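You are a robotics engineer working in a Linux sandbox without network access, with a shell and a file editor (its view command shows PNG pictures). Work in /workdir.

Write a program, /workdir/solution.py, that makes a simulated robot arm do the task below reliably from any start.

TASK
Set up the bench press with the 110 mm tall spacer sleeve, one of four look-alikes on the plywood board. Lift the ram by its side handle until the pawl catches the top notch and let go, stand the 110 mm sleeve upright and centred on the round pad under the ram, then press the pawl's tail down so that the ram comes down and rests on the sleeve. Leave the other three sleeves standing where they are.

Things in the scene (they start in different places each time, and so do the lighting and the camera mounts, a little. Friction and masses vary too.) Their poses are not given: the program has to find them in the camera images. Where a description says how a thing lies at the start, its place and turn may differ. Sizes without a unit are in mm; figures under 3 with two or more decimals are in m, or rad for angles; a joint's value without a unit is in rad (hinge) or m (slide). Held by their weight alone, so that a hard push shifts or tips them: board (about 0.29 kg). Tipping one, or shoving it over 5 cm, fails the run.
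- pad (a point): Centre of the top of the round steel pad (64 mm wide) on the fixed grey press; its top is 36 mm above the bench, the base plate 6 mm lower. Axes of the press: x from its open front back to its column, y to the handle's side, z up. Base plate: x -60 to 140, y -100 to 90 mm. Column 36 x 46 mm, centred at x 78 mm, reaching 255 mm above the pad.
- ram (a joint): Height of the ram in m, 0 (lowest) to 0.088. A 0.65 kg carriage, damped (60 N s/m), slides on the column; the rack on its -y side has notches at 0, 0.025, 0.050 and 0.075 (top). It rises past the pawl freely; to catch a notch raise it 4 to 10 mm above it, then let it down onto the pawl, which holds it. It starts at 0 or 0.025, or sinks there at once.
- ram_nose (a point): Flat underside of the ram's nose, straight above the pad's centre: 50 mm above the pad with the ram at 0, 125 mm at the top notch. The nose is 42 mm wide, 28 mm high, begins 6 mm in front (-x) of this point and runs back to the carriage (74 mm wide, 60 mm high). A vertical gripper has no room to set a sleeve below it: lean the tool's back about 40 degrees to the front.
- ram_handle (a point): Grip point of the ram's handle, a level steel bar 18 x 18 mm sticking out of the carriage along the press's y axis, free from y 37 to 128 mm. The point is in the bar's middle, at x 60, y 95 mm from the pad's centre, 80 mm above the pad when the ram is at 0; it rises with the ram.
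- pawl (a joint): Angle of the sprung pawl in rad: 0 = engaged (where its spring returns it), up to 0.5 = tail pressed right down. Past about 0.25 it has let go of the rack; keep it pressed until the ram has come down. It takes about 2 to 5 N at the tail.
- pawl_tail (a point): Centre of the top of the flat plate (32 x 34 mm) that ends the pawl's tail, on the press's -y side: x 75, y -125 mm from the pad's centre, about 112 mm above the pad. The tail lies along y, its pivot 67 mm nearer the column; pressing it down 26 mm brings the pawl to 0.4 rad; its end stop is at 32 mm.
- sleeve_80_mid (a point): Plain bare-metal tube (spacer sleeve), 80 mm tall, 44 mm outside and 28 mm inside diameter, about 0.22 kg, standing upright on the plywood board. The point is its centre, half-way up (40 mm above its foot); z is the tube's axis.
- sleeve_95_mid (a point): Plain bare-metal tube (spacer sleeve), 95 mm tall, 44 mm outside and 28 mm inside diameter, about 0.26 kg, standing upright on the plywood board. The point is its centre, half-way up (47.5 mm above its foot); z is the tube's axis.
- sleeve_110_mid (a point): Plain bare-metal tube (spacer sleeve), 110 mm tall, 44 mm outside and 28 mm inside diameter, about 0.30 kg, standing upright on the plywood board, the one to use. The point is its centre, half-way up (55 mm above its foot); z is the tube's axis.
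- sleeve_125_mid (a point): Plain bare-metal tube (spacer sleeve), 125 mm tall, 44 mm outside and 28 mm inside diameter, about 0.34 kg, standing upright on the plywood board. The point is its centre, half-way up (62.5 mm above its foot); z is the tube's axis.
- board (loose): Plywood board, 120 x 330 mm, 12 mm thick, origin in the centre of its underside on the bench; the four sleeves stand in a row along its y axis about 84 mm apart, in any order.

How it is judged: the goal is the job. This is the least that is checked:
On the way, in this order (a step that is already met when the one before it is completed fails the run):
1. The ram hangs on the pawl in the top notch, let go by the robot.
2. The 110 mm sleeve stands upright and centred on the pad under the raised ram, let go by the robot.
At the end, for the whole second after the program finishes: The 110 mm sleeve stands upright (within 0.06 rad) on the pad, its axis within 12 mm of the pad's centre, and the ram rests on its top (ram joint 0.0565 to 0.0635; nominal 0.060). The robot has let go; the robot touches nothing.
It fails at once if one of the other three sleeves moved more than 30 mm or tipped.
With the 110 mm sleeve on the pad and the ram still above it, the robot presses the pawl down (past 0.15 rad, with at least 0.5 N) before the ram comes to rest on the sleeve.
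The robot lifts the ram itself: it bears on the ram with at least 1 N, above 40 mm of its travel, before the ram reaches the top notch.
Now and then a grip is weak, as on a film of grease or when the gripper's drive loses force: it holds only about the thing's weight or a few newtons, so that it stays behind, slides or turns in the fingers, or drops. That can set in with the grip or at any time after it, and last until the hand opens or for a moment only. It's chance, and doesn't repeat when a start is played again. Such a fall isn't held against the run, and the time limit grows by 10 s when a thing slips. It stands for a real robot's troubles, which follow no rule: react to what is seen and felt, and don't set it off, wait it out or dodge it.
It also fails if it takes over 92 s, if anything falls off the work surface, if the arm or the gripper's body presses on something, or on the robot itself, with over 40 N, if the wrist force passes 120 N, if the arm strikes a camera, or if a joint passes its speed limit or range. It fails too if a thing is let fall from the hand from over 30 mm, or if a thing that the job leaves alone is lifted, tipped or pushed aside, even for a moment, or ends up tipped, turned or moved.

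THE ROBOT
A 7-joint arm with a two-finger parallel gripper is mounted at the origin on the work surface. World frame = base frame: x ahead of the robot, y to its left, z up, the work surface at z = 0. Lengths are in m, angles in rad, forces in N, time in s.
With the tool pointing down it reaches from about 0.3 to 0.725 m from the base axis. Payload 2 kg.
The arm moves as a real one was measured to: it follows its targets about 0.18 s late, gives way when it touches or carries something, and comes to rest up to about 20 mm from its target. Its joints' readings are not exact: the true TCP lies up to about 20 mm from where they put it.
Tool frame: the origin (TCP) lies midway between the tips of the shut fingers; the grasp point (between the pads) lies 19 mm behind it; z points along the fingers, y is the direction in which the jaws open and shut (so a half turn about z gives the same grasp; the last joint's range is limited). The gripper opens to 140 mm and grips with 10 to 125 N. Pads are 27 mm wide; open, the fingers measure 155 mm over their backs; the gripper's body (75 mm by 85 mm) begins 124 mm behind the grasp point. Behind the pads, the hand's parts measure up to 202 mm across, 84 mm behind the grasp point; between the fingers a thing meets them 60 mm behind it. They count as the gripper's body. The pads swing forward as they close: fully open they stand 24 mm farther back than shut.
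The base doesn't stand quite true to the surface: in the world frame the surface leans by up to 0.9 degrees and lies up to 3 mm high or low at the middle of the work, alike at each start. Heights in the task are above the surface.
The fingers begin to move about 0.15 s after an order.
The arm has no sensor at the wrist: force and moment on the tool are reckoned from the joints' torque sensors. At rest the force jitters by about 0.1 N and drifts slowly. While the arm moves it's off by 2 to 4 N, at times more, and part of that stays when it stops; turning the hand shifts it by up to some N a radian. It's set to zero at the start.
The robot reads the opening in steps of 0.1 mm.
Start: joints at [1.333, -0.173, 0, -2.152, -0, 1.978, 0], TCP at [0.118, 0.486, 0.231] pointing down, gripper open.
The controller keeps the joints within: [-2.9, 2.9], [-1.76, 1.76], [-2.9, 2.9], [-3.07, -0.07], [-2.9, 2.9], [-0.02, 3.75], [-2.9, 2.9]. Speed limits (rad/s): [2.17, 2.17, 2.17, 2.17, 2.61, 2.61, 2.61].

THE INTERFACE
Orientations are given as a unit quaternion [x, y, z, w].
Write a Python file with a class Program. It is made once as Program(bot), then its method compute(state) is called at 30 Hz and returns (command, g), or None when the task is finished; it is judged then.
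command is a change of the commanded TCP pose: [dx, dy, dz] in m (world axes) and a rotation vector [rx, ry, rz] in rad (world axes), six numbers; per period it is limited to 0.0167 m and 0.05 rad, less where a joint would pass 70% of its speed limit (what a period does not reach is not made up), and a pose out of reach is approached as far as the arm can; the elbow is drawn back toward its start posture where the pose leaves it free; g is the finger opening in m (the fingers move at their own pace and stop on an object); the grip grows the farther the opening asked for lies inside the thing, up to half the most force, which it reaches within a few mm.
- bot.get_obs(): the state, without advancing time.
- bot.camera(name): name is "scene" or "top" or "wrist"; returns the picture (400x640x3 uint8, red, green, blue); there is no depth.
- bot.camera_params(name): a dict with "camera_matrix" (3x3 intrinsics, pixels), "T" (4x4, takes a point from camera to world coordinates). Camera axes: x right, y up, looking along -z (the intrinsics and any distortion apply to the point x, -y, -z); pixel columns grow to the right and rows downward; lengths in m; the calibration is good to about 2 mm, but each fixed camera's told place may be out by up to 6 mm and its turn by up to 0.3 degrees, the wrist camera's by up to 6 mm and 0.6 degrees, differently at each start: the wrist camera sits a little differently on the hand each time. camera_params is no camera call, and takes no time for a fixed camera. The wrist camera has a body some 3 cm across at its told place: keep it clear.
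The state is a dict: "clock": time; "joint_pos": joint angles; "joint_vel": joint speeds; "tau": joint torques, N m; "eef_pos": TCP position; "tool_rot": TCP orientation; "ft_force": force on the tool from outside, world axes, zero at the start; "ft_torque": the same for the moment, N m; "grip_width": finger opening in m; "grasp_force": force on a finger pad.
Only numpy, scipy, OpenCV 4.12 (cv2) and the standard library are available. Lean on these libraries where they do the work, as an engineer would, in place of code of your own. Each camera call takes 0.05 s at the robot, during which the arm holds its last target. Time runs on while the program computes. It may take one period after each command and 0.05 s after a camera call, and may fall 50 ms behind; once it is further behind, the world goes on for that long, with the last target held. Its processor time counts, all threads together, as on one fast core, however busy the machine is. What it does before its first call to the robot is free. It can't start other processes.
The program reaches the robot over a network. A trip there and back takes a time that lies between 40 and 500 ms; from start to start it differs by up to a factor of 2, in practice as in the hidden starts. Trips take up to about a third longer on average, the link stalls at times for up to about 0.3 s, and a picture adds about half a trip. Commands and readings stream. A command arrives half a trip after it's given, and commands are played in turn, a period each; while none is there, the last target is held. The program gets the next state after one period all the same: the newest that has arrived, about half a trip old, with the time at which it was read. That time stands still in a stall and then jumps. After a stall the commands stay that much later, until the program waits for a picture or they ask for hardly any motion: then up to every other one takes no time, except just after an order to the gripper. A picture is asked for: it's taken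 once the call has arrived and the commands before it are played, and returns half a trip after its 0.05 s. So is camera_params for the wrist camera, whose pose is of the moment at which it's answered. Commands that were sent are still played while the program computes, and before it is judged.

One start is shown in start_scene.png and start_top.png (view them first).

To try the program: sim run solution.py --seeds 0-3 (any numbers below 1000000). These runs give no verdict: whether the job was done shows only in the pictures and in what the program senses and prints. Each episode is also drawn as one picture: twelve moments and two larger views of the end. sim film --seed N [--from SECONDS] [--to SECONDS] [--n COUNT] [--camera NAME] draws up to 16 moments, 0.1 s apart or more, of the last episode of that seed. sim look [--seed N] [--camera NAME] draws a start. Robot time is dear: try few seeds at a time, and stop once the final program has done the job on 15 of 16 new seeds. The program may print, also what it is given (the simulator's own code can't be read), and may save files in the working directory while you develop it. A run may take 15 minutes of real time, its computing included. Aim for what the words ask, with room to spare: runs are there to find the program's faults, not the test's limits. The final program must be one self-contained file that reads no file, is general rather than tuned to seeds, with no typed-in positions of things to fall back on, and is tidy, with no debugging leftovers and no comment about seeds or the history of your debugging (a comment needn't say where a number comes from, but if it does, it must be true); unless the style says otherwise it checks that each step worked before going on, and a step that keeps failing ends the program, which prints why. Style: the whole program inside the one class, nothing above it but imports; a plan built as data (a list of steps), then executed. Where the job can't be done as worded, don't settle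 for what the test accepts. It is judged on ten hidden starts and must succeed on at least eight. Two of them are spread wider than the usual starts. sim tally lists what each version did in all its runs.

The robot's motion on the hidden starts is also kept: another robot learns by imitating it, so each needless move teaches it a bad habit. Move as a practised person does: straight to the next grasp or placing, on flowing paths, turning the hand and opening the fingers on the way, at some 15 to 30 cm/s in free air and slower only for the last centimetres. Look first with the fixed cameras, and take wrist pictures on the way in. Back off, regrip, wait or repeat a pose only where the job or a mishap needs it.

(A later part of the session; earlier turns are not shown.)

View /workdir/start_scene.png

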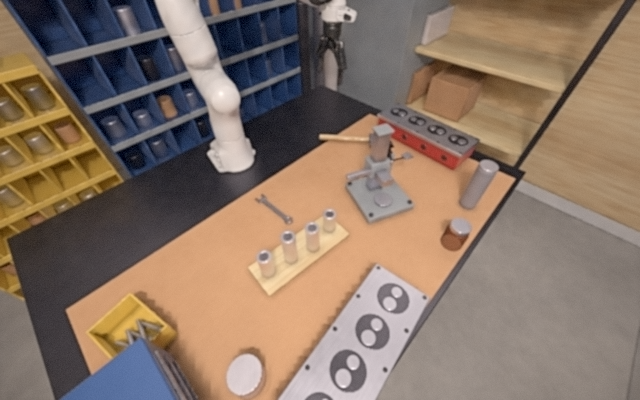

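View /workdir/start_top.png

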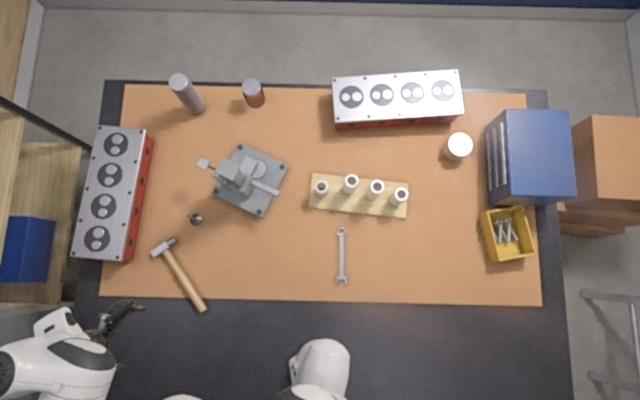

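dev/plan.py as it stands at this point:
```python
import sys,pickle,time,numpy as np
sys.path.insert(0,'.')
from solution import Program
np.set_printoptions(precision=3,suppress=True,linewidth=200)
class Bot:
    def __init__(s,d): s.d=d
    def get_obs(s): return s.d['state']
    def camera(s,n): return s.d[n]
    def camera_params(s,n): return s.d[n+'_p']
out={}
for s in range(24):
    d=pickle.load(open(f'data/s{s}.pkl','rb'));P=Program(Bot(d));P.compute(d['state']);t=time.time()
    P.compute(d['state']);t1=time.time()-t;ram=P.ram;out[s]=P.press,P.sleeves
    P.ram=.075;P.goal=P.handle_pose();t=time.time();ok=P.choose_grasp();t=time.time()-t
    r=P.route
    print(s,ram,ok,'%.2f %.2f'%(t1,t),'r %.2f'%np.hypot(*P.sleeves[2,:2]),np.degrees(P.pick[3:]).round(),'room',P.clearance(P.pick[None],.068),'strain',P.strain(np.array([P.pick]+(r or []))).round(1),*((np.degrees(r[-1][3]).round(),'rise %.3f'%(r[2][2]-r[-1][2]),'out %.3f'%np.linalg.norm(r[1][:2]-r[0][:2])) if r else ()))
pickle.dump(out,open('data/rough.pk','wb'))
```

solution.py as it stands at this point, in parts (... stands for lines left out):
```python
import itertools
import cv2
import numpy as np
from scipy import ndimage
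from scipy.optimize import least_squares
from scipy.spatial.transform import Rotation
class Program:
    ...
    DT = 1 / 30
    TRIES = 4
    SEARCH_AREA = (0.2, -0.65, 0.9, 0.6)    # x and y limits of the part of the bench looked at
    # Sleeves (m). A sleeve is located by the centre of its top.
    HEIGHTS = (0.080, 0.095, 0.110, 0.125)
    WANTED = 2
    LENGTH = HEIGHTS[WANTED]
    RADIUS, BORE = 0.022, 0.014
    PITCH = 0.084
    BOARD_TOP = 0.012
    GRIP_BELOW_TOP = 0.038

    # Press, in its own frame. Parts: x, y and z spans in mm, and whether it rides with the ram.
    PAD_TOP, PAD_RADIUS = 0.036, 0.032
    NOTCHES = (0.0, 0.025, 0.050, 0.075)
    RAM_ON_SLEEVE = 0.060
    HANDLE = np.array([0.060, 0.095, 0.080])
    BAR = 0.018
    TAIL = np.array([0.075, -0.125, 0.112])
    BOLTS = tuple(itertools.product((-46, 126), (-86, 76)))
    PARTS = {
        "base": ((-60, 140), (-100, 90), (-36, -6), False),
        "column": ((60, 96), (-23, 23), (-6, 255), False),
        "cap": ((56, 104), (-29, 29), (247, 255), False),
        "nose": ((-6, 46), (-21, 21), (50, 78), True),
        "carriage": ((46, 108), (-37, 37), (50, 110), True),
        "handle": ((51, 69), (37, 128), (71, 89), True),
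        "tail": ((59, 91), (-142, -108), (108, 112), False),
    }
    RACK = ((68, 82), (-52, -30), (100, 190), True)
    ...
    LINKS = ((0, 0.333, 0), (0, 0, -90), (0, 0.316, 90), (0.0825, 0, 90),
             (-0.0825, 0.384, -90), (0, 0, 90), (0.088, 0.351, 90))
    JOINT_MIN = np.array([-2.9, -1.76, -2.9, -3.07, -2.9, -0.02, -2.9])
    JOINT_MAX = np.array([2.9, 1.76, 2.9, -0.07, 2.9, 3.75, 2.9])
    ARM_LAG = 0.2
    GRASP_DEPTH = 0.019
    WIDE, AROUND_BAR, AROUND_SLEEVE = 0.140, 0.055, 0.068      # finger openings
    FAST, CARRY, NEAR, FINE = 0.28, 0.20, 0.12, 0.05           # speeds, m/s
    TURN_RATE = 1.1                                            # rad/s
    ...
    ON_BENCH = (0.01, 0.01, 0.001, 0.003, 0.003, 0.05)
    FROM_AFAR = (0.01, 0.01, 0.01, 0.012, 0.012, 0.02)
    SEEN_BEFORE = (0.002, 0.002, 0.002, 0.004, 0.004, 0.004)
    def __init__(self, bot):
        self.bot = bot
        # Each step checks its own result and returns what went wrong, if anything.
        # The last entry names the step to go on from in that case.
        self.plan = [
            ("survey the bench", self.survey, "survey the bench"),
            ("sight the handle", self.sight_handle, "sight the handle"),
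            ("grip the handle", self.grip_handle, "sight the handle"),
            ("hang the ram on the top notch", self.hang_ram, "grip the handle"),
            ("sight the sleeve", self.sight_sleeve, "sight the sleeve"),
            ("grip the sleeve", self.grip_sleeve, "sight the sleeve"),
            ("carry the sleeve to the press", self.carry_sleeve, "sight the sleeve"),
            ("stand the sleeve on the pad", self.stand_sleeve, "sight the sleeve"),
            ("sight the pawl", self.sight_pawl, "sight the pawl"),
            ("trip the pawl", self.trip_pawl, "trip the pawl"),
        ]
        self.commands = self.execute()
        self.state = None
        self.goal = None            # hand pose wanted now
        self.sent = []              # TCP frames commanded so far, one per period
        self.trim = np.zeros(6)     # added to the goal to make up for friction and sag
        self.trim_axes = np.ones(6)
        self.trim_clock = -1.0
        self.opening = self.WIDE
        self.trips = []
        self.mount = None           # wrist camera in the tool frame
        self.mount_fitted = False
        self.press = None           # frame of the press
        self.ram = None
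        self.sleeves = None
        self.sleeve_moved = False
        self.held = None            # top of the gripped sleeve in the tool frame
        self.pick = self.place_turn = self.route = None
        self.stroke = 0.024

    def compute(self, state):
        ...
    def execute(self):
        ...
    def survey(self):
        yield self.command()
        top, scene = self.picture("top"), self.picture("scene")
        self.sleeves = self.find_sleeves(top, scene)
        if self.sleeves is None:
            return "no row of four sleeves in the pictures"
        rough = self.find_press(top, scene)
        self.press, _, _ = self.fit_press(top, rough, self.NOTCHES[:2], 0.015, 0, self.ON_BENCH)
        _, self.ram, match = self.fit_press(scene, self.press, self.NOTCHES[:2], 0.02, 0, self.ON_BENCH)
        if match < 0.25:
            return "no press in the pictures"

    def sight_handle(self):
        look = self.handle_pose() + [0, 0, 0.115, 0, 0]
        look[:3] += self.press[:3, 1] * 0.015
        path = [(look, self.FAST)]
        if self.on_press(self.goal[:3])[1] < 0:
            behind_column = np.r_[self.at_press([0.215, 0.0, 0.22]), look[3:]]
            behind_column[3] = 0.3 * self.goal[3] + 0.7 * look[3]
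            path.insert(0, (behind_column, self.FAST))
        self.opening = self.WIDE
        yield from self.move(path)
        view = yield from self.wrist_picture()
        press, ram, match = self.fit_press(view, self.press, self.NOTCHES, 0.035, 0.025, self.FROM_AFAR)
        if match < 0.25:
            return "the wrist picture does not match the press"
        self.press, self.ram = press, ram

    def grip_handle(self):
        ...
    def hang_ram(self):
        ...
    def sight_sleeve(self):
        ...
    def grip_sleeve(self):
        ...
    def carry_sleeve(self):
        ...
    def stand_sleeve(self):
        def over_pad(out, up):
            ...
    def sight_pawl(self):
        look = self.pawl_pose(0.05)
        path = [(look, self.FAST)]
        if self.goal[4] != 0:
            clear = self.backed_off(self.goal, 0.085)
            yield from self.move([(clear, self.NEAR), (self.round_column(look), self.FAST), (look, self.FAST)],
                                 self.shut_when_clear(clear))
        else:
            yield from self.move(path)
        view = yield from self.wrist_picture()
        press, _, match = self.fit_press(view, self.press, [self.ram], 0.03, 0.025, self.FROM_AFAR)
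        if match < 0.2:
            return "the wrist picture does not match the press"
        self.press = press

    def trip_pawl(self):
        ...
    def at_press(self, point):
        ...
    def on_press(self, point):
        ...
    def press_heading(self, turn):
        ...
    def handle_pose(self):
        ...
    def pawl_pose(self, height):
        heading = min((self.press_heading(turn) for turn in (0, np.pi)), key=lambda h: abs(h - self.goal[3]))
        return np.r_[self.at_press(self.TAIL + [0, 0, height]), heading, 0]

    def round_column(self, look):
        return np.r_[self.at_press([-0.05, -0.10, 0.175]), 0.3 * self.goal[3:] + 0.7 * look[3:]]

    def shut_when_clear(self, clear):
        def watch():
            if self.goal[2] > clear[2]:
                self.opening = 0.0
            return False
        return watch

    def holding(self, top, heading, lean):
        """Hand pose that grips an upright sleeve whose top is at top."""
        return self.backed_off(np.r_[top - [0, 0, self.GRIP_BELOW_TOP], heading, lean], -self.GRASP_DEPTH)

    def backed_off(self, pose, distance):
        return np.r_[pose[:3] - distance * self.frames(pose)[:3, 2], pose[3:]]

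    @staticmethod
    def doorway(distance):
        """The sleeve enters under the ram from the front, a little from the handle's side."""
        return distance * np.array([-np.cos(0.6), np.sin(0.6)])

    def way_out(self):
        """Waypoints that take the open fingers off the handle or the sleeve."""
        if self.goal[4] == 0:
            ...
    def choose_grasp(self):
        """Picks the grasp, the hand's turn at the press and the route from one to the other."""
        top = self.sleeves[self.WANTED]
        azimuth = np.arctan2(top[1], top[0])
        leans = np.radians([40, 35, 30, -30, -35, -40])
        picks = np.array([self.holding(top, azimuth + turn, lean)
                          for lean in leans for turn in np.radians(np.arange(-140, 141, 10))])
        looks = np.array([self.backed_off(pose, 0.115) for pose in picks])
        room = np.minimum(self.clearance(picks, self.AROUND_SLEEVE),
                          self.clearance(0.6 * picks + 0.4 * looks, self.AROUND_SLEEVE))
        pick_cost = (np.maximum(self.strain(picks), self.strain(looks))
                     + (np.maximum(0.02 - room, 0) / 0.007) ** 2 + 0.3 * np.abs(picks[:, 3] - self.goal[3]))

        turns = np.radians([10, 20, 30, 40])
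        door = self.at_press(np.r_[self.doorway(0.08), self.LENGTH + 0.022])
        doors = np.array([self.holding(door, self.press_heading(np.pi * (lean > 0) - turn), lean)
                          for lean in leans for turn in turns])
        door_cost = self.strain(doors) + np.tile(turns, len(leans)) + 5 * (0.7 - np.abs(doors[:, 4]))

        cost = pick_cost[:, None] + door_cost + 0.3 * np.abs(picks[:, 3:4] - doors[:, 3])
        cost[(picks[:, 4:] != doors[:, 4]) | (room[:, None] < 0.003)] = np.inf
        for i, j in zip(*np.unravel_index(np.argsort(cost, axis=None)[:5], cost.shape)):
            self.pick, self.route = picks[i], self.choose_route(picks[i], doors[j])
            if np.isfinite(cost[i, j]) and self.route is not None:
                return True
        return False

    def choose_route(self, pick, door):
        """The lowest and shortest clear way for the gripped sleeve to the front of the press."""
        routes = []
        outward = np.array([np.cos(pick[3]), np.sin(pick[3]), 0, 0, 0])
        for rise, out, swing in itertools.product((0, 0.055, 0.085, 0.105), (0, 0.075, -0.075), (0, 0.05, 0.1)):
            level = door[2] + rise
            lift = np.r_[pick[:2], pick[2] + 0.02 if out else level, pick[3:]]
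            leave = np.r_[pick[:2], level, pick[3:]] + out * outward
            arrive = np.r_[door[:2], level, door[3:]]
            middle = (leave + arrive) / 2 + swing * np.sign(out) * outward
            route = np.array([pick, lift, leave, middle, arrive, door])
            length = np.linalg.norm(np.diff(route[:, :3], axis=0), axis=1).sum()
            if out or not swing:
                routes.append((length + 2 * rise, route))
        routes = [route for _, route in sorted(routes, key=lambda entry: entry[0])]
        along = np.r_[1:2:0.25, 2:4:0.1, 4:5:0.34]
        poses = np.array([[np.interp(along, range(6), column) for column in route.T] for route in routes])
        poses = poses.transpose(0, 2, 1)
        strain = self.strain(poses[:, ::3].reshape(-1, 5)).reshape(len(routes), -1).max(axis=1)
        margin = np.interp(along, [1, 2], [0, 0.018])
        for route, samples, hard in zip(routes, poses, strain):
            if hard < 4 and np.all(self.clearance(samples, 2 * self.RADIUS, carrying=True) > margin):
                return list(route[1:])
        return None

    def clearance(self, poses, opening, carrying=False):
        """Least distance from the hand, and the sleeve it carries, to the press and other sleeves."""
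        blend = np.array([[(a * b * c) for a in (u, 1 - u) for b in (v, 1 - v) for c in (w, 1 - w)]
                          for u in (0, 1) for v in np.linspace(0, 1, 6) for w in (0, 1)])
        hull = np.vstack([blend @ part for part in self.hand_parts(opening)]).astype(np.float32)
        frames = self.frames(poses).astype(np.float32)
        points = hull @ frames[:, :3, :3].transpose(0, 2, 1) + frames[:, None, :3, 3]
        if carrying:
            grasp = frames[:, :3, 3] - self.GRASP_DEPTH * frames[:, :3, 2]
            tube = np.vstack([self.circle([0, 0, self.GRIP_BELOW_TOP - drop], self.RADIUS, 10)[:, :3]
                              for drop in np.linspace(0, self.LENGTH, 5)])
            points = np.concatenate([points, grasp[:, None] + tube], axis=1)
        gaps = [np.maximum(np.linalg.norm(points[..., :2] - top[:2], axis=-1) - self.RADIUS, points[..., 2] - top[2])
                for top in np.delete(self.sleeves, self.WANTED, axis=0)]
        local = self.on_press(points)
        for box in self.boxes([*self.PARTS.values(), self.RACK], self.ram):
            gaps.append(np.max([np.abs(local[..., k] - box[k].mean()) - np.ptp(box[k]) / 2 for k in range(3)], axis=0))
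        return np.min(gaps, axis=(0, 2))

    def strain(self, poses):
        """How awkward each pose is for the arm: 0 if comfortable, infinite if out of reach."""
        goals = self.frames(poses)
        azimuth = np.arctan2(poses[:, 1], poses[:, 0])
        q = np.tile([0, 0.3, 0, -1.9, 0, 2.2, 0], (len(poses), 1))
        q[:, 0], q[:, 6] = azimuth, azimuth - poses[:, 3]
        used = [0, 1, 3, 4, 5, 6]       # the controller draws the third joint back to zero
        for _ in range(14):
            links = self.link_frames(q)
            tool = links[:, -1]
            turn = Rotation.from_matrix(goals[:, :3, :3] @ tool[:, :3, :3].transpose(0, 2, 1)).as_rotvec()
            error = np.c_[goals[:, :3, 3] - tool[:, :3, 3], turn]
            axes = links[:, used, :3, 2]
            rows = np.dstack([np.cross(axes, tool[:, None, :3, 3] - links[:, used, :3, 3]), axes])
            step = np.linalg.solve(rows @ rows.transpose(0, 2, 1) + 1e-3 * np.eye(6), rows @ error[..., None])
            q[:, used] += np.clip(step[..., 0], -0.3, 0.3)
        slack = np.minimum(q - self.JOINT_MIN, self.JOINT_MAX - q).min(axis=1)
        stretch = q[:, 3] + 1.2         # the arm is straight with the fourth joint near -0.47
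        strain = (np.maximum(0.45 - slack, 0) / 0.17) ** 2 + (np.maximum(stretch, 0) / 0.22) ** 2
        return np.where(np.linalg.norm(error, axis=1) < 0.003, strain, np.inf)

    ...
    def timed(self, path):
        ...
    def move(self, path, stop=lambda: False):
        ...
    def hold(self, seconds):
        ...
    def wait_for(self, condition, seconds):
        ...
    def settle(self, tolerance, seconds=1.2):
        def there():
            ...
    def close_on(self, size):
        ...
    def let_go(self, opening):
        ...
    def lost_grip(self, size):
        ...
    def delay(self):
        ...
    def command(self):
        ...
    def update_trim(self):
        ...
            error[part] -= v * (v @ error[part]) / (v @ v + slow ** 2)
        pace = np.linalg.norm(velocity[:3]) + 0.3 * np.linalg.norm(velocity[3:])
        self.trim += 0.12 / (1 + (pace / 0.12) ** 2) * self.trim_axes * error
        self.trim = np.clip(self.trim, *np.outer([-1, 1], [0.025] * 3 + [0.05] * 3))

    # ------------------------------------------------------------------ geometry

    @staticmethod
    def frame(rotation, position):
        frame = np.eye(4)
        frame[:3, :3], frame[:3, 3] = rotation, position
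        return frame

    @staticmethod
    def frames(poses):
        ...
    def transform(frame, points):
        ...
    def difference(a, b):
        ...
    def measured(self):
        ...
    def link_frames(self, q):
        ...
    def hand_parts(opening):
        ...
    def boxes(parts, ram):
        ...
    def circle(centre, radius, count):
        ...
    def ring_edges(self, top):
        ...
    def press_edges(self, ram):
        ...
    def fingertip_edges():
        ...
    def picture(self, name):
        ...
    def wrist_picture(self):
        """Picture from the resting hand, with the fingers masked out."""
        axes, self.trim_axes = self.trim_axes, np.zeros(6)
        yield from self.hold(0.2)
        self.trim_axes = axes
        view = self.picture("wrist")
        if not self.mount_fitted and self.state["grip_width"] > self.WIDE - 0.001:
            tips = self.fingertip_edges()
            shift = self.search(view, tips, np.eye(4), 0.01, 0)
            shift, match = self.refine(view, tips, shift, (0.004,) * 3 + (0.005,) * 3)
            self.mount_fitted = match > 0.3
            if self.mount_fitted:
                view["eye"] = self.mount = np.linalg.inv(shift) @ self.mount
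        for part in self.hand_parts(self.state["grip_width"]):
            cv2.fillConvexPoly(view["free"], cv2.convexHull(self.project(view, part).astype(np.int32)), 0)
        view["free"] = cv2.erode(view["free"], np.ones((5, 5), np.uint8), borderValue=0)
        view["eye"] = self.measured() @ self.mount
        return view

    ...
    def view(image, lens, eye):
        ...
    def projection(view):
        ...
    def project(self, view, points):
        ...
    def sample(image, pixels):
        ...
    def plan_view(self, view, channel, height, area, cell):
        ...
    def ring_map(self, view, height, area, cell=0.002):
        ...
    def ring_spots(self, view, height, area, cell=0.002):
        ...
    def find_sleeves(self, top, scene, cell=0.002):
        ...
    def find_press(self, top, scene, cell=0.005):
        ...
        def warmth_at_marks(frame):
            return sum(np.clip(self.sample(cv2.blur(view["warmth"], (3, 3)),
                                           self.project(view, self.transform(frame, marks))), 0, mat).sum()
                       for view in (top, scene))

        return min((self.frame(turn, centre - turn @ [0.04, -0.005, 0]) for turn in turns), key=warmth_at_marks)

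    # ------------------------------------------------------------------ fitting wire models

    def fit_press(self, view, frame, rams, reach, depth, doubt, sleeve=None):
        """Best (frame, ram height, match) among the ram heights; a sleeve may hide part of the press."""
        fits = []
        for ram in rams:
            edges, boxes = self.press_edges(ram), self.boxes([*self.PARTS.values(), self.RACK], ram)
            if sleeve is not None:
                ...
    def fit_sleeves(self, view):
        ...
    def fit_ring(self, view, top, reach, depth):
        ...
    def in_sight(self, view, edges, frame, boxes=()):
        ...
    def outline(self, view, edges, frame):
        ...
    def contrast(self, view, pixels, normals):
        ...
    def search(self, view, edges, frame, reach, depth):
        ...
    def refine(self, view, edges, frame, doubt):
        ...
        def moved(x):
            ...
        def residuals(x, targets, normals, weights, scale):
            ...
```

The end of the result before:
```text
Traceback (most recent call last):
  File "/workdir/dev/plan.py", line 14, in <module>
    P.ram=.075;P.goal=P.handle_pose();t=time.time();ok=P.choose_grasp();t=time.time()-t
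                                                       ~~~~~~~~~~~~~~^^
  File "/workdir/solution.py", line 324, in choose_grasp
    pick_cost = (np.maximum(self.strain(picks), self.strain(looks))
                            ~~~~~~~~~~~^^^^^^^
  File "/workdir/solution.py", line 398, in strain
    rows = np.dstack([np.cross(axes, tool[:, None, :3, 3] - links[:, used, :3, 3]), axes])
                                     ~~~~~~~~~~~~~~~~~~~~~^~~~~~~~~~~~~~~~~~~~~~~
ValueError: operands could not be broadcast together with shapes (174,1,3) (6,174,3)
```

```bash
cd /workdir; python3 - <<'E'
s=open('solution.py').read()
s=s.replace("""            links = self.link_frames(q)
""","""            links = self.link_frames(q)[:, used]
""").replace("links[:, used, :3, 2]","links[..., :3, 2]").replace("links[:, used, :3, 3]","links[..., :3, 3]")
open('solution.py','w').write(s)
E
OMP_NUM_THREADS=1 python3 dev/plan.py
```

```text
0 0.025 True 0.29 0.10 r 0.52 [ 85. -40.] room [0.021] strain [0.  0.  0.  0.  0.1 0. ] 119.0 rise 0.085 out 0.000
1 0.025 True 0.28 0.10 r 0.64 [ 75. -35.] room [0.027] strain [0.  0.  0.  0.  1.3 0. ] 121.0 rise 0.105 out 0.075
2 0.0 True 0.28 0.07 r 0.54 [103. -35.] room [0.022] strain [0.  0.  0.  0.  0.1 0.1] 120.0 rise 0.000 out 0.000
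3 0.025 True 0.27 0.08 r 0.54 [50. 40.] room [0.023] strain [0.  0.  0.  0.2 0.  0. ] -57.0 rise 0.085 out 0.075
4 0.025 True 0.27 0.11 r 0.60 [ 63. -40.] room [0.023] strain [0.  0.  0.  0.  0.2 0. ] 119.0 rise 0.105 out 0.000
5 0.025 True 0.28 0.10 r 0.49 [ 61. -40.] room [0.023] strain [0. 0. 0. 0. 0. 0.] 129.0 rise 0.105 out 0.000
6 0.0 True 0.26 0.07 r 0.67 [ 66. -35.] room [0.033] strain [0.  0.  0.  0.  0.5 0.1] 117.0 rise 0.055 out 0.075
7 0.025 True 0.26 0.07 r 0.56 [ 74. -35.] room [0.037] strain [0.  0.  0.  0.  0.1 0.1] 110.0 rise 0.000 out 0.075
8 0.025 True 0.27 0.10 r 0.69 [ 72. -40.] room [0.019] strain [0.  0.  0.  0.  0.1 0. ] 134.0 rise 0.105 out 0.000
9 0.025 True 0.27 0.10 r 0.66 [ 53. -40.] room [0.026] strain [0. 0. 0. 0. 0. 0.] 123.0 rise 0.105 out 0.075
10 0.0 False 0.28 0.12 r 0.50 [-50.  30.] room [0.017] strain [0.]
11 0.0 True 0.27 0.10 r 0.54 [ 80. -40.] room [0.023] strain [0.  0.  0.  0.  0.  0.1] 137.0 rise 0.105 out 0.000
12 0.025 True 0.28 0.08 r 0.55 [ 87. -40.] room [0.023] strain [0. 0. 0. 0. 0. 0.] 121.0 rise 0.055 out 0.000
13 0.0 True 0.26 0.09 r 0.55 [ 67. -40.] room [0.039] strain [0.  0.  0.  0.  1.2 0.1] 114.0 rise 0.105 out 0.000
14 0.0 True 0.29 0.07 r 0.56 [68. 40.] room [0.021] strain [0.  0.  0.  0.  1.  0.1] -29.0 rise 0.085 out 0.075
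15 0.0 True 0.28 0.12 r 0.67 [ 73. -30.] room [0.018] strain [0.  0.  0.  0.  0.1 0. ] 124.0 rise 0.055 out 0.000
16 0.025 True 0.28 0.06 r 0.53 [-56.  30.] room [0.018] strain [0.  0.  0.  0.  0.8 0.8] -64.0 rise 0.000 out 0.000
17 0.0 True 0.28 0.08 r 0.50 [ 91. -30.] room [0.024] strain [0.  0.  0.  0.  0.6 0.1] 127.0 rise 0.055 out 0.000
18 0.0 False 0.27 0.12 r 0.65 [78. 40.] room [0.023] strain [0.]
19 0.025 True 0.26 0.09 r 0.67 [ 65. -40.] room [0.02] strain [0.  0.  0.  0.  1.2 0.1] 121.0 rise 0.105 out 0.075
20 0.025 True 0.28 0.10 r 0.63 [ 92. -40.] room [0.023] strain [0.  0.  0.  0.  0.5 0. ] 127.0 rise 0.105 out 0.000
21 0.025 True 0.26 0.10 r 0.66 [ 60. -40.] room [0.023] strain [0. 0. 0. 0. 0. 0.] 129.0 rise 0.105 out 0.000
22 0.0 True 0.28 0.10 r 0.54 [ 77. -40.] room [0.044] strain [0.  0.  0.  0.  1.6 0.2] 121.0 rise 0.105 out 0.000
23 0.025 True 0.29 0.12 r 0.60 [ 89. -40.] room [0.019] strain [0.  0.  0.  0.  0.1 0.1] 135.0 rise 0.000 out 0.075
```

```bash
cd /workdir; python3 - <<'E'
s=open('solution.py').read()
def rep(a,b):
    global s
    assert s.count(a)==1,a
    s=s.replace(a,b)
rep("leans = np.radians([40, 35, 30, -30, -35, -40])","leans = np.radians([-40, -35, -30])     # the camera is on the low side and sees the sleeve's foot")
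rep("self.press_heading(np.pi * (lean > 0) - turn)","self.press_heading(-turn)")
rep("for turn in np.radians(np.arange(-140, 141, 10))","for turn in np.radians(np.arange(-60, 151, 7.5))")
rep("        outward = np.array([np.cos(pick[3]), np.sin(pick[3]), 0, 0, 0])\n","""        others = np.delete(self.sleeves, self.WANTED, axis=0)[:, :2]
        outward = np.r_[np.linalg.svd(others - others.mean(axis=0))[2][1], 0, 0, 0]
""")
rep("(0, 0.075, -0.075), (0, 0.05, 0.1)","(0, 0.08, -0.08), (0, 0.03, 0.06)")
rep("""            if hard < 4 and np.all(self.clearance(samples, 2 * self.RADIUS, carrying=True) > margin):
                return list(route[1:])
        return None
""","""            if (hard < 4 and not self.meets_clutter(samples)
                    and np.all(self.clearance(samples, 2 * self.RADIUS, carrying=True) > margin)):
                return list(route[1:])
        return None

    def meets_clutter(self, poses):
        \"\"\"Whether the carried sleeve passes low where the top picture shows something unknown.\"\"\"
        feet = poses[:, :3] - self.GRASP_DEPTH * self.frames(poses)[:, :3, 2]
        feet[:, 2] -= self.LENGTH - self.GRIP_BELOW_TOP
        rims = feet[:, None] + self.circle([0, 0, 0], self.RADIUS + 0.015, 12)[:, :3]
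        blocked = self.sample(self.overview["free"], self.project(self.overview, rims)) == 0
        return blocked[feet[:, 2] < self.BOARD_TOP + self.HEIGHTS[-1] + 0.015].any()
""")
rep("""            return "no press in the pictures"
""","""            return "no press in the pictures"
        self.overview = self.mark_clutter(top)
""")
rep("""    # ------------------------------------------------------------------ fitting wire models
""","""    def mark_clutter(self, top):
        \"\"\"Marks as not free whatever is neither mat nor wood, nor the press or a sleeve.\"\"\"
        mat = np.percentile(self.plan_view(top, "warmth", 0, self.SEARCH_AREA, 0.005), 65)
        clutter = np.uint8(np.abs(cv2.blur(top["warmth"], (3, 3)) / mat - 1) > 0.45)
        known = [self.at_press(list(itertools.product(*(box + [-0.012, 0.012]))))
                 for box in self.boxes(self.PARTS.values(), self.ram)]
        known += [np.vstack([self.circle([x, y, level], self.RADIUS + 0.01, 12)[:, :3] for level in (0, z)])
                  for x, y, z in self.sleeves]
        for corners in known:
            self.blank(clutter, top, corners)
        top["free"] = 1 - cv2.morphologyEx(clutter, cv2.MORPH_OPEN, np.ones((5, 5), np.uint8))
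        return top

    # ------------------------------------------------------------------ fitting wire models
""")
rep("""            cv2.fillConvexPoly(view["free"], cv2.convexHull(self.project(view, part).astype(np.int32)), 0)
""","""            self.blank(view["free"], view, part)
""")
rep("""    @staticmethod
    def sample(""","""    def blank(self, mask, view, corners):
        cv2.fillConvexPoly(mask, cv2.convexHull(self.project(view, corners).astype(np.int32)), 0)

    @staticmethod
    def sample(""")
rep("""        hull = np.vstack([blend @ part for part in self.hand_parts(opening)]).astype(np.float32)
""","""        camera = self.mount[:3, 3] + np.array(list(itertools.product((-0.018, 0.018), repeat=3)))
        hull = np.vstack([camera, *(blend @ self.hand_parts(opening))]).astype(np.float32)
""")
rep("        self.sleeves = None\n","        self.sleeves = None\n        self.overview = None\n")
open('solution.py','w').write(s)
s=open('dev/plan.py').read()
rep("    P.ram=.075;","    P.mount=np.linalg.inv(P.measured())@d['wrist_p']['T'];P.ram=.075;")
s+='''
for lean in (30,35,40):
  for turn in (10,20,30,40):
    h=P.press_heading(-np.radians(turn));l=-np.radians(lean);P.sleeves=P.sleeves+[0,-1,0]
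    ps=np.array([P.holding(P.at_press(np.r_[P.doorway(o),.117]),h,l) for o in (.08,.05,.025,0)])
    end=P.holding(P.at_press([0,0,.11]),h,l);P.goal=end;look=P.pawl_pose(.05)
    tr=P.timed([(P.backed_off(end,.085),.12),(P.round_column(look),.28),(look,.28)])
    print(lean,turn,P.clearance(ps,.044),P.clearance(end[None],.068),P.clearance(tr[::5],.068))
'''
open('dev/plan.py','w').write(s)
E
OMP_NUM_THREADS=1 python3 dev/plan.py
```

```text
0 0.025 True 0.27 0.05 r 0.52 [ 90. -40.] room [0.023] strain [0. 0. 0. 0. 0. 0.] 119.0 rise 0.000 out 0.080
1 0.025 True 0.25 0.05 r 0.64 [ 72. -35.] room [0.028] strain [0. 0. 0. 0. 0. 0.] 121.0 rise 0.000 out 0.080
2 0.0 True 0.27 0.05 r 0.54 [ 98. -35.] room [0.02] strain [0.  0.  0.  0.  0.1 0.1] 120.0 rise 0.000 out 0.080
3 0.025 True 0.25 0.05 r 0.54 [ 80. -30.] room [0.018] strain [0.1 0.  0.  0.  0.  0. ] 133.0 rise 0.000 out 0.080
4 0.025 True 0.25 0.05 r 0.60 [ 88. -40.] room [0.032] strain [0.  0.  0.  0.2 0.  0. ] 119.0 rise 0.000 out 0.080
5 0.025 True 0.25 0.05 r 0.49 [ 59. -40.] room [0.024] strain [0. 0. 0. 0. 0. 0.] 129.0 rise 0.000 out 0.080
6 0.0 True 0.26 0.05 r 0.67 [ 66. -35.] room [0.033] strain [0.  0.  0.  0.  0.1 0.1] 117.0 rise 0.000 out 0.080
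7 0.025 True 0.26 0.04 r 0.56 [ 62. -35.] room [0.028] strain [0.  0.  0.  0.  0.1 0.1] 110.0 rise 0.000 out 0.080
8 0.025 True 0.25 0.05 r 0.69 [ 72. -40.] room [0.019] strain [0.  0.  0.1 0.  0.  0. ] 134.0 rise 0.000 out 0.080
9 0.025 True 0.24 0.05 r 0.66 [ 53. -40.] room [0.026] strain [0. 0. 0. 0. 0. 0.] 123.0 rise 0.000 out 0.080
10 0.0 False 0.27 0.10 r 0.50 [ 75. -30.] room [0.015] strain [0.]
11 0.0 True 0.25 0.05 r 0.54 [ 78. -40.] room [0.023] strain [0.  0.  0.  0.  0.1 0.1] 137.0 rise 0.000 out 0.080
12 0.025 True 0.27 0.05 r 0.55 [ 92. -40.] room [0.022] strain [0. 0. 0. 0. 0. 0.] 121.0 rise 0.000 out 0.080
13 0.0 True 0.27 0.05 r 0.55 [ 62. -40.] room [0.035] strain [0.  0.  0.  0.  0.1 0.1] 114.0 rise 0.000 out 0.080
14 0.0 True 0.30 0.04 r 0.56 [118. -30.] room [0.017] strain [0. 0. 0. 0. 0. 0.] 141.0 rise 0.000 out 0.000
15 0.0 True 0.27 0.06 r 0.67 [ 66. -30.] room [0.018] strain [0.  0.  0.  0.  0.1 0. ] 124.0 rise 0.055 out 0.000
16 0.025 True 0.27 0.05 r 0.53 [-61. -30.] room [0.028] strain [0.  0.  0.  0.  0.8 0.8] 116.0 rise 0.000 out 0.080
17 0.0 True 0.27 0.05 r 0.50 [ 81. -30.] room [0.031] strain [0.  0.  0.  0.  0.1 0.1] 127.0 rise 0.000 out 0.080
18 0.0 True 0.26 0.05 r 0.65 [ 78. -30.] room [0.017] strain [0. 0. 0. 0. 0. 0.] 140.0 rise 0.000 out 0.080
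19 0.025 True 0.27 0.08 r 0.67 [ 65. -40.] room [0.02] strain [0.  0.  0.  0.  1.2 0.1] 121.0 rise 0.105 out 0.000
20 0.025 True 0.27 0.05 r 0.63 [ 90. -40.] room [0.023] strain [0.  0.  0.2 1.  0.  0. ] 127.0 rise 0.000 out 0.080
21 0.025 True 0.26 0.05 r 0.66 [ 63. -40.] room [0.022] strain [0. 0. 0. 0. 0. 0.] 129.0 rise 0.000 out 0.080
22 0.0 True 0.27 0.05 r 0.54 [ 72. -40.] room [0.047] strain [0.  0.  0.  0.  0.2 0.2] 121.0 rise 0.000 out 0.080
23 0.025 True 0.26 0.04 r 0.60 [ 81. -40.] room [0.02] strain [0.  0.  0.  0.  0.1 0.1] 135.0 rise 0.000 out 0.000
30 10 [0.044 0.031 0.017 0.003] [0.013] [0.013 0.011 0.011 0.012 0.011 0.014 0.014 0.022 0.033 0.034 0.013 0.005 0.006]
30 20 [0.042 0.028 0.016 0.004] [0.013] [0.013 0.014 0.014 0.015 0.014 0.015 0.007 0.017 0.031 0.037 0.016 0.005 0.006]
30 30 [0.042 0.026 0.015 0.004] [0.013] [0.013 0.013 0.013 0.015 0.013 0.016 0.003 0.011 0.026 0.042 0.02  0.004 0.006]
30 40 [0.041 0.024 0.014 0.004] [0.013] [0.013 0.011 0.011 0.013 0.011 0.016 0.001 0.008 0.02  0.034 0.033 0.004 0.006]
35 10 [0.044 0.031 0.02  0.006] [0.013] [0.013 0.012 0.013 0.015 0.013 0.014 0.019 0.024 0.032 0.035 0.015 0.005 0.006]
35 20 [0.041 0.03  0.017 0.005] [0.015] [0.015 0.015 0.015 0.016 0.016 0.017 0.012 0.019 0.029 0.041 0.018 0.005 0.006]
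35 30 [0.041 0.027 0.017 0.006] [0.014] [0.014 0.015 0.015 0.016 0.015 0.019 0.007 0.012 0.022 0.038 0.026 0.003 0.006]
35 40 [0.041 0.025 0.016 0.007] [0.013] [0.013 0.013 0.013 0.016 0.014 0.019 0.005 0.005 0.018 0.036 0.033 0.013 0.005 0.006]
40 10 [0.044 0.03  0.02  0.01 ] [0.014] [0.014 0.015 0.015 0.016 0.015 0.017 0.023 0.026 0.027 0.044 0.021 0.005 0.006]
40 20 [0.041 0.03  0.019 0.007] [0.016] [0.016 0.016 0.017 0.017 0.017 0.019 0.016 0.02  0.023 0.04  0.024 0.004 0.006]
40 30 [0.04  0.028 0.018 0.008] [0.016] [0.016 0.017 0.017 0.017 0.017 0.021 0.011 0.014 0.02  0.036 0.033 0.006 0.006]
40 40 [0.04  0.027 0.018 0.009] [0.015] [0.015 0.015 0.016 0.017 0.016 0.022 0.009 0.006 0.015 0.031 0.041 0.021 0.005 0.006]
```

```bash
cd /workdir; python3 - <<'E'
s=open('solution.py').read()
def rep(a,b):
    global s
    assert s.count(a)==1,a
    s=s.replace(a,b)
rep("[-40, -35, -30]","[-45, -40, -35]")
rep("GRIP_BELOW_TOP = 0.038","GRIP_BELOW_TOP = 0.040")
rep("(np.maximum(0.02 - room, 0) / 0.007) ** 2","(np.maximum(0.02 - room, 0) / 0.009) ** 2")
rep("5 * (0.7 - np.abs(doors[:, 4]))","5 * np.abs(doors[:, 4] - leans[1])")
rep("""        heading = min((self.press_heading(turn) for turn in (0, np.pi)), key=lambda h: abs(h - self.goal[3]))
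        return np.r_[self.at_press(self.TAIL + [0, 0, height]), heading, 0]
""","""        \"\"\"The shut fingers' lowest edge at height over the tail; the lean keeps the knuckles off the rack.\"\"\"
        pose = np.r_[self.at_press(self.TAIL + [-0.003, 0, height]), self.press_heading(0), np.radians(-15)]
        pose[:3] += 0.0135 * self.frames(pose)[:3, 0]
        return pose
""")
rep("""        return np.r_[self.at_press([-0.05, -0.10, 0.175]), 0.3 * self.goal[3:] + 0.7 * look[3:]]
""","""        \"\"\"Waypoints from the standing sleeve round the front of the press to the pawl.\"\"\"
        clear = self.backed_off(self.goal, 0.10)
        front = np.r_[self.at_press([-0.075, -0.03, 0.165]), 0.5 * self.goal[3:] + 0.5 * look[3:]]
        side = np.r_[self.at_press([-0.02, -0.125, 0.17]), 0.2 * self.goal[3:] + 0.8 * look[3:]]
        return [(clear, self.NEAR), (front, self.FAST), (side, self.FAST)]
""")
rep("""        path = [(look, self.FAST)]
        if self.goal[4] != 0:
            clear = self.backed_off(self.goal, 0.085)
            yield from self.move([(clear, self.NEAR), (self.round_column(look), self.FAST), (look, self.FAST)],
                                 self.shut_when_clear(clear))
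        else:
            yield from self.move(path)
""","""        path = self.round_column(look) if self.opening else []
        yield from self.move(path + [(look, self.FAST)], self.shut_when_clear)
""")
rep("""    def shut_when_clear(self, clear):
        def watch():
            if self.goal[2] > clear[2]:
                self.opening = 0.0
            return False
        return watch
""","""    def shut_when_clear(self):
        if self.on_press(self.goal[:3])[2] > self.LENGTH + 0.03:
            self.opening = 0.0
""")
open('solution.py','w').write(s)
s=open('dev/plan.py').read()
rep("(30,35,40)","(35,45)")
rep("[(P.backed_off(end,.085),.12),(P.round_column(look),.28),(look,.28)]","P.round_column(look)+[(look,.28)]")
rep("P.clearance(tr[::5],.068)","P.clearance(tr[::5],.03)")
rep("*((np","P.strain(np.array([P.pawl_pose(.05),P.pawl_pose(-.03)])).round(1),*((np")
open('dev/plan.py','w').write(s)
E
OMP_NUM_THREADS=1 python3 dev/plan.py
```

```text
0 0.025 True 0.25 0.04 r 0.52 [ 90. -40.] room [0.021] strain [0. 0. 0. 0. 0. 0.] [0. 0.] 119.0 rise 0.000 out 0.080
1 0.025 True 0.22 0.05 r 0.64 [ 72. -35.] room [0.026] strain [0. 0. 0. 0. 0. 0.] [0.1 0.2] 121.0 rise 0.000 out 0.080
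2 0.0 True 0.24 0.04 r 0.54 [ 98. -35.] room [0.02] strain [0.  0.  0.  0.  0.1 0.1] [1.9 0.1] 120.0 rise 0.000 out 0.080
3 0.025 True 0.23 0.04 r 0.54 [ 12. -40.] room [0.015] strain [0. 0. 0. 0. 0. 0.] [0. 0.] 123.0 rise 0.000 out 0.080
4 0.025 True 0.23 0.04 r 0.60 [ 88. -40.] room [0.032] strain [0.  0.  0.  0.2 0.  0. ] [0.1 0. ] 119.0 rise 0.000 out 0.080
5 0.025 True 0.25 0.04 r 0.49 [ 59. -40.] room [0.022] strain [0. 0. 0. 0. 0. 0.] [0. 0.] 129.0 rise 0.000 out 0.080
6 0.0 True 0.24 0.04 r 0.67 [ 66. -35.] room [0.033] strain [0.  0.  0.  0.  0.1 0.1] [0.4 0. ] 117.0 rise 0.000 out 0.080
7 0.025 True 0.24 0.04 r 0.56 [ 62. -35.] room [0.028] strain [0.  0.  0.  0.  0.1 0.1] [0. 0.] 110.0 rise 0.000 out 0.080
8 0.025 True 0.25 0.04 r 0.69 [ 72. -40.] room [0.019] strain [0.  0.  0.1 0.  0.  0. ] [0. 0.] 134.0 rise 0.000 out 0.080
9 0.025 True 0.24 0.04 r 0.66 [ 61. -40.] room [0.031] strain [0.  0.  0.2 0.  0.  0. ] [0. 0.] 123.0 rise 0.000 out 0.080
10 0.0 False 0.26 0.09 r 0.50 [-90. -45.] room [-0.004] strain [0.] [1.2 1.5]
11 0.0 True 0.24 0.05 r 0.54 [ 78. -40.] room [0.021] strain [0.  0.  0.  0.  0.1 0.1] [0. 0.] 137.0 rise 0.000 out 0.080
12 0.025 True 0.26 0.04 r 0.55 [ 84. -40.] room [0.022] strain [0. 0. 0. 0. 0. 0.] [1. 0.] 121.0 rise 0.000 out 0.080
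13 0.0 True 0.24 0.05 r 0.55 [ 62. -40.] room [0.035] strain [0.  0.  0.  0.  0.1 0.1] [0. 0.] 114.0 rise 0.000 out 0.080
14 0.0 True 0.26 0.04 r 0.56 [110. -35.] room [0.01] strain [0. 0. 0. 0. 0. 0.] [0. 0.] 141.0 rise 0.000 out 0.000
15 0.0 True 0.25 0.05 r 0.67 [ 66. -35.] room [0.01] strain [0.  0.  0.  0.4 0.  0. ] [0.1 0.2] 114.0 rise 0.000 out 0.080
16 0.025 True 0.24 0.04 r 0.53 [ 22. -35.] room [0.016] strain [0.  0.  0.  0.  2.9 2.9] [0.  0.1] 116.0 rise 0.000 out 0.080
17 0.0 True 0.25 0.04 r 0.50 [ 88. -35.] room [0.021] strain [0.  0.  0.  0.  0.8 0.8] [0.1 0. ] 127.0 rise 0.000 out 0.080
18 0.0 True 0.24 0.04 r 0.65 [-72. -40.] room [0.021] strain [0. 0. 0. 0. 0. 0.] [0. 0.] 130.0 rise 0.000 out 0.080
19 0.025 True 0.24 0.07 r 0.67 [ 65. -40.] room [0.02] strain [0.  0.  0.  0.  1.2 0.1] [0.8 1.1] 121.0 rise 0.105 out 0.000
20 0.025 True 0.24 0.05 r 0.63 [ 90. -40.] room [0.021] strain [0.  0.  0.2 1.  0.  0. ] [0. 0.] 127.0 rise 0.000 out 0.080
21 0.025 True 0.23 0.04 r 0.66 [ 63. -40.] room [0.021] strain [0. 0. 0. 0. 0. 0.] [0. 0.] 129.0 rise 0.000 out 0.080
22 0.0 True 0.24 0.04 r 0.54 [ 72. -40.] room [0.047] strain [0.  0.  0.  0.  0.2 0.2] [1.6 0.1] 121.0 rise 0.000 out 0.080
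23 0.025 True 0.24 0.04 r 0.60 [ 81. -40.] room [0.02] strain [0.  0.  0.  0.  0.1 0.1] [0. 0.] 135.0 rise 0.000 out 0.000
35 10 [0.044 0.033 0.02  0.006] [0.015] [0.006 0.007 0.007 0.011 0.008 0.012 0.025 0.042 0.04  0.05  0.057 0.035 0.019 0.019]
35 20 [0.043 0.03  0.017 0.005] [0.015] [0.002 0.003 0.006 0.008 0.006 0.008 0.02  0.038 0.041 0.045 0.058 0.041 0.019 0.019]
35 30 [0.043 0.027 0.017 0.006] [0.015] [0.002 0.003 0.006 0.005 0.005 0.006 0.013 0.031 0.042 0.032 0.055 0.048 0.022 0.019]
35 40 [0.042 0.025 0.016 0.007] [0.015] [0.003 0.003 0.006 0.004 0.005 0.005 0.011 0.023 0.04  0.035 0.049 0.052 0.03  0.019 0.019]
45 10 [0.045 0.032 0.023 0.013] [0.017] [0.013 0.014 0.015 0.014 0.016 0.021 0.035 0.047 0.046 0.039 0.056 0.048 0.019 0.019]
45 20 [0.041 0.032 0.022 0.01 ] [0.018] [0.01  0.01  0.01  0.014 0.011 0.016 0.029 0.042 0.046 0.032 0.056 0.049 0.022 0.019]
45 30 [0.041 0.03  0.02  0.01 ] [0.018] [0.007 0.007 0.01  0.013 0.01  0.014 0.022 0.035 0.045 0.034 0.052 0.052 0.027 0.019 0.019]
45 40 [0.041 0.028 0.02  0.012] [0.018] [0.008 0.009 0.01  0.01  0.009 0.011 0.02  0.028 0.041 0.039 0.043 0.057 0.042 0.019 0.019]
```

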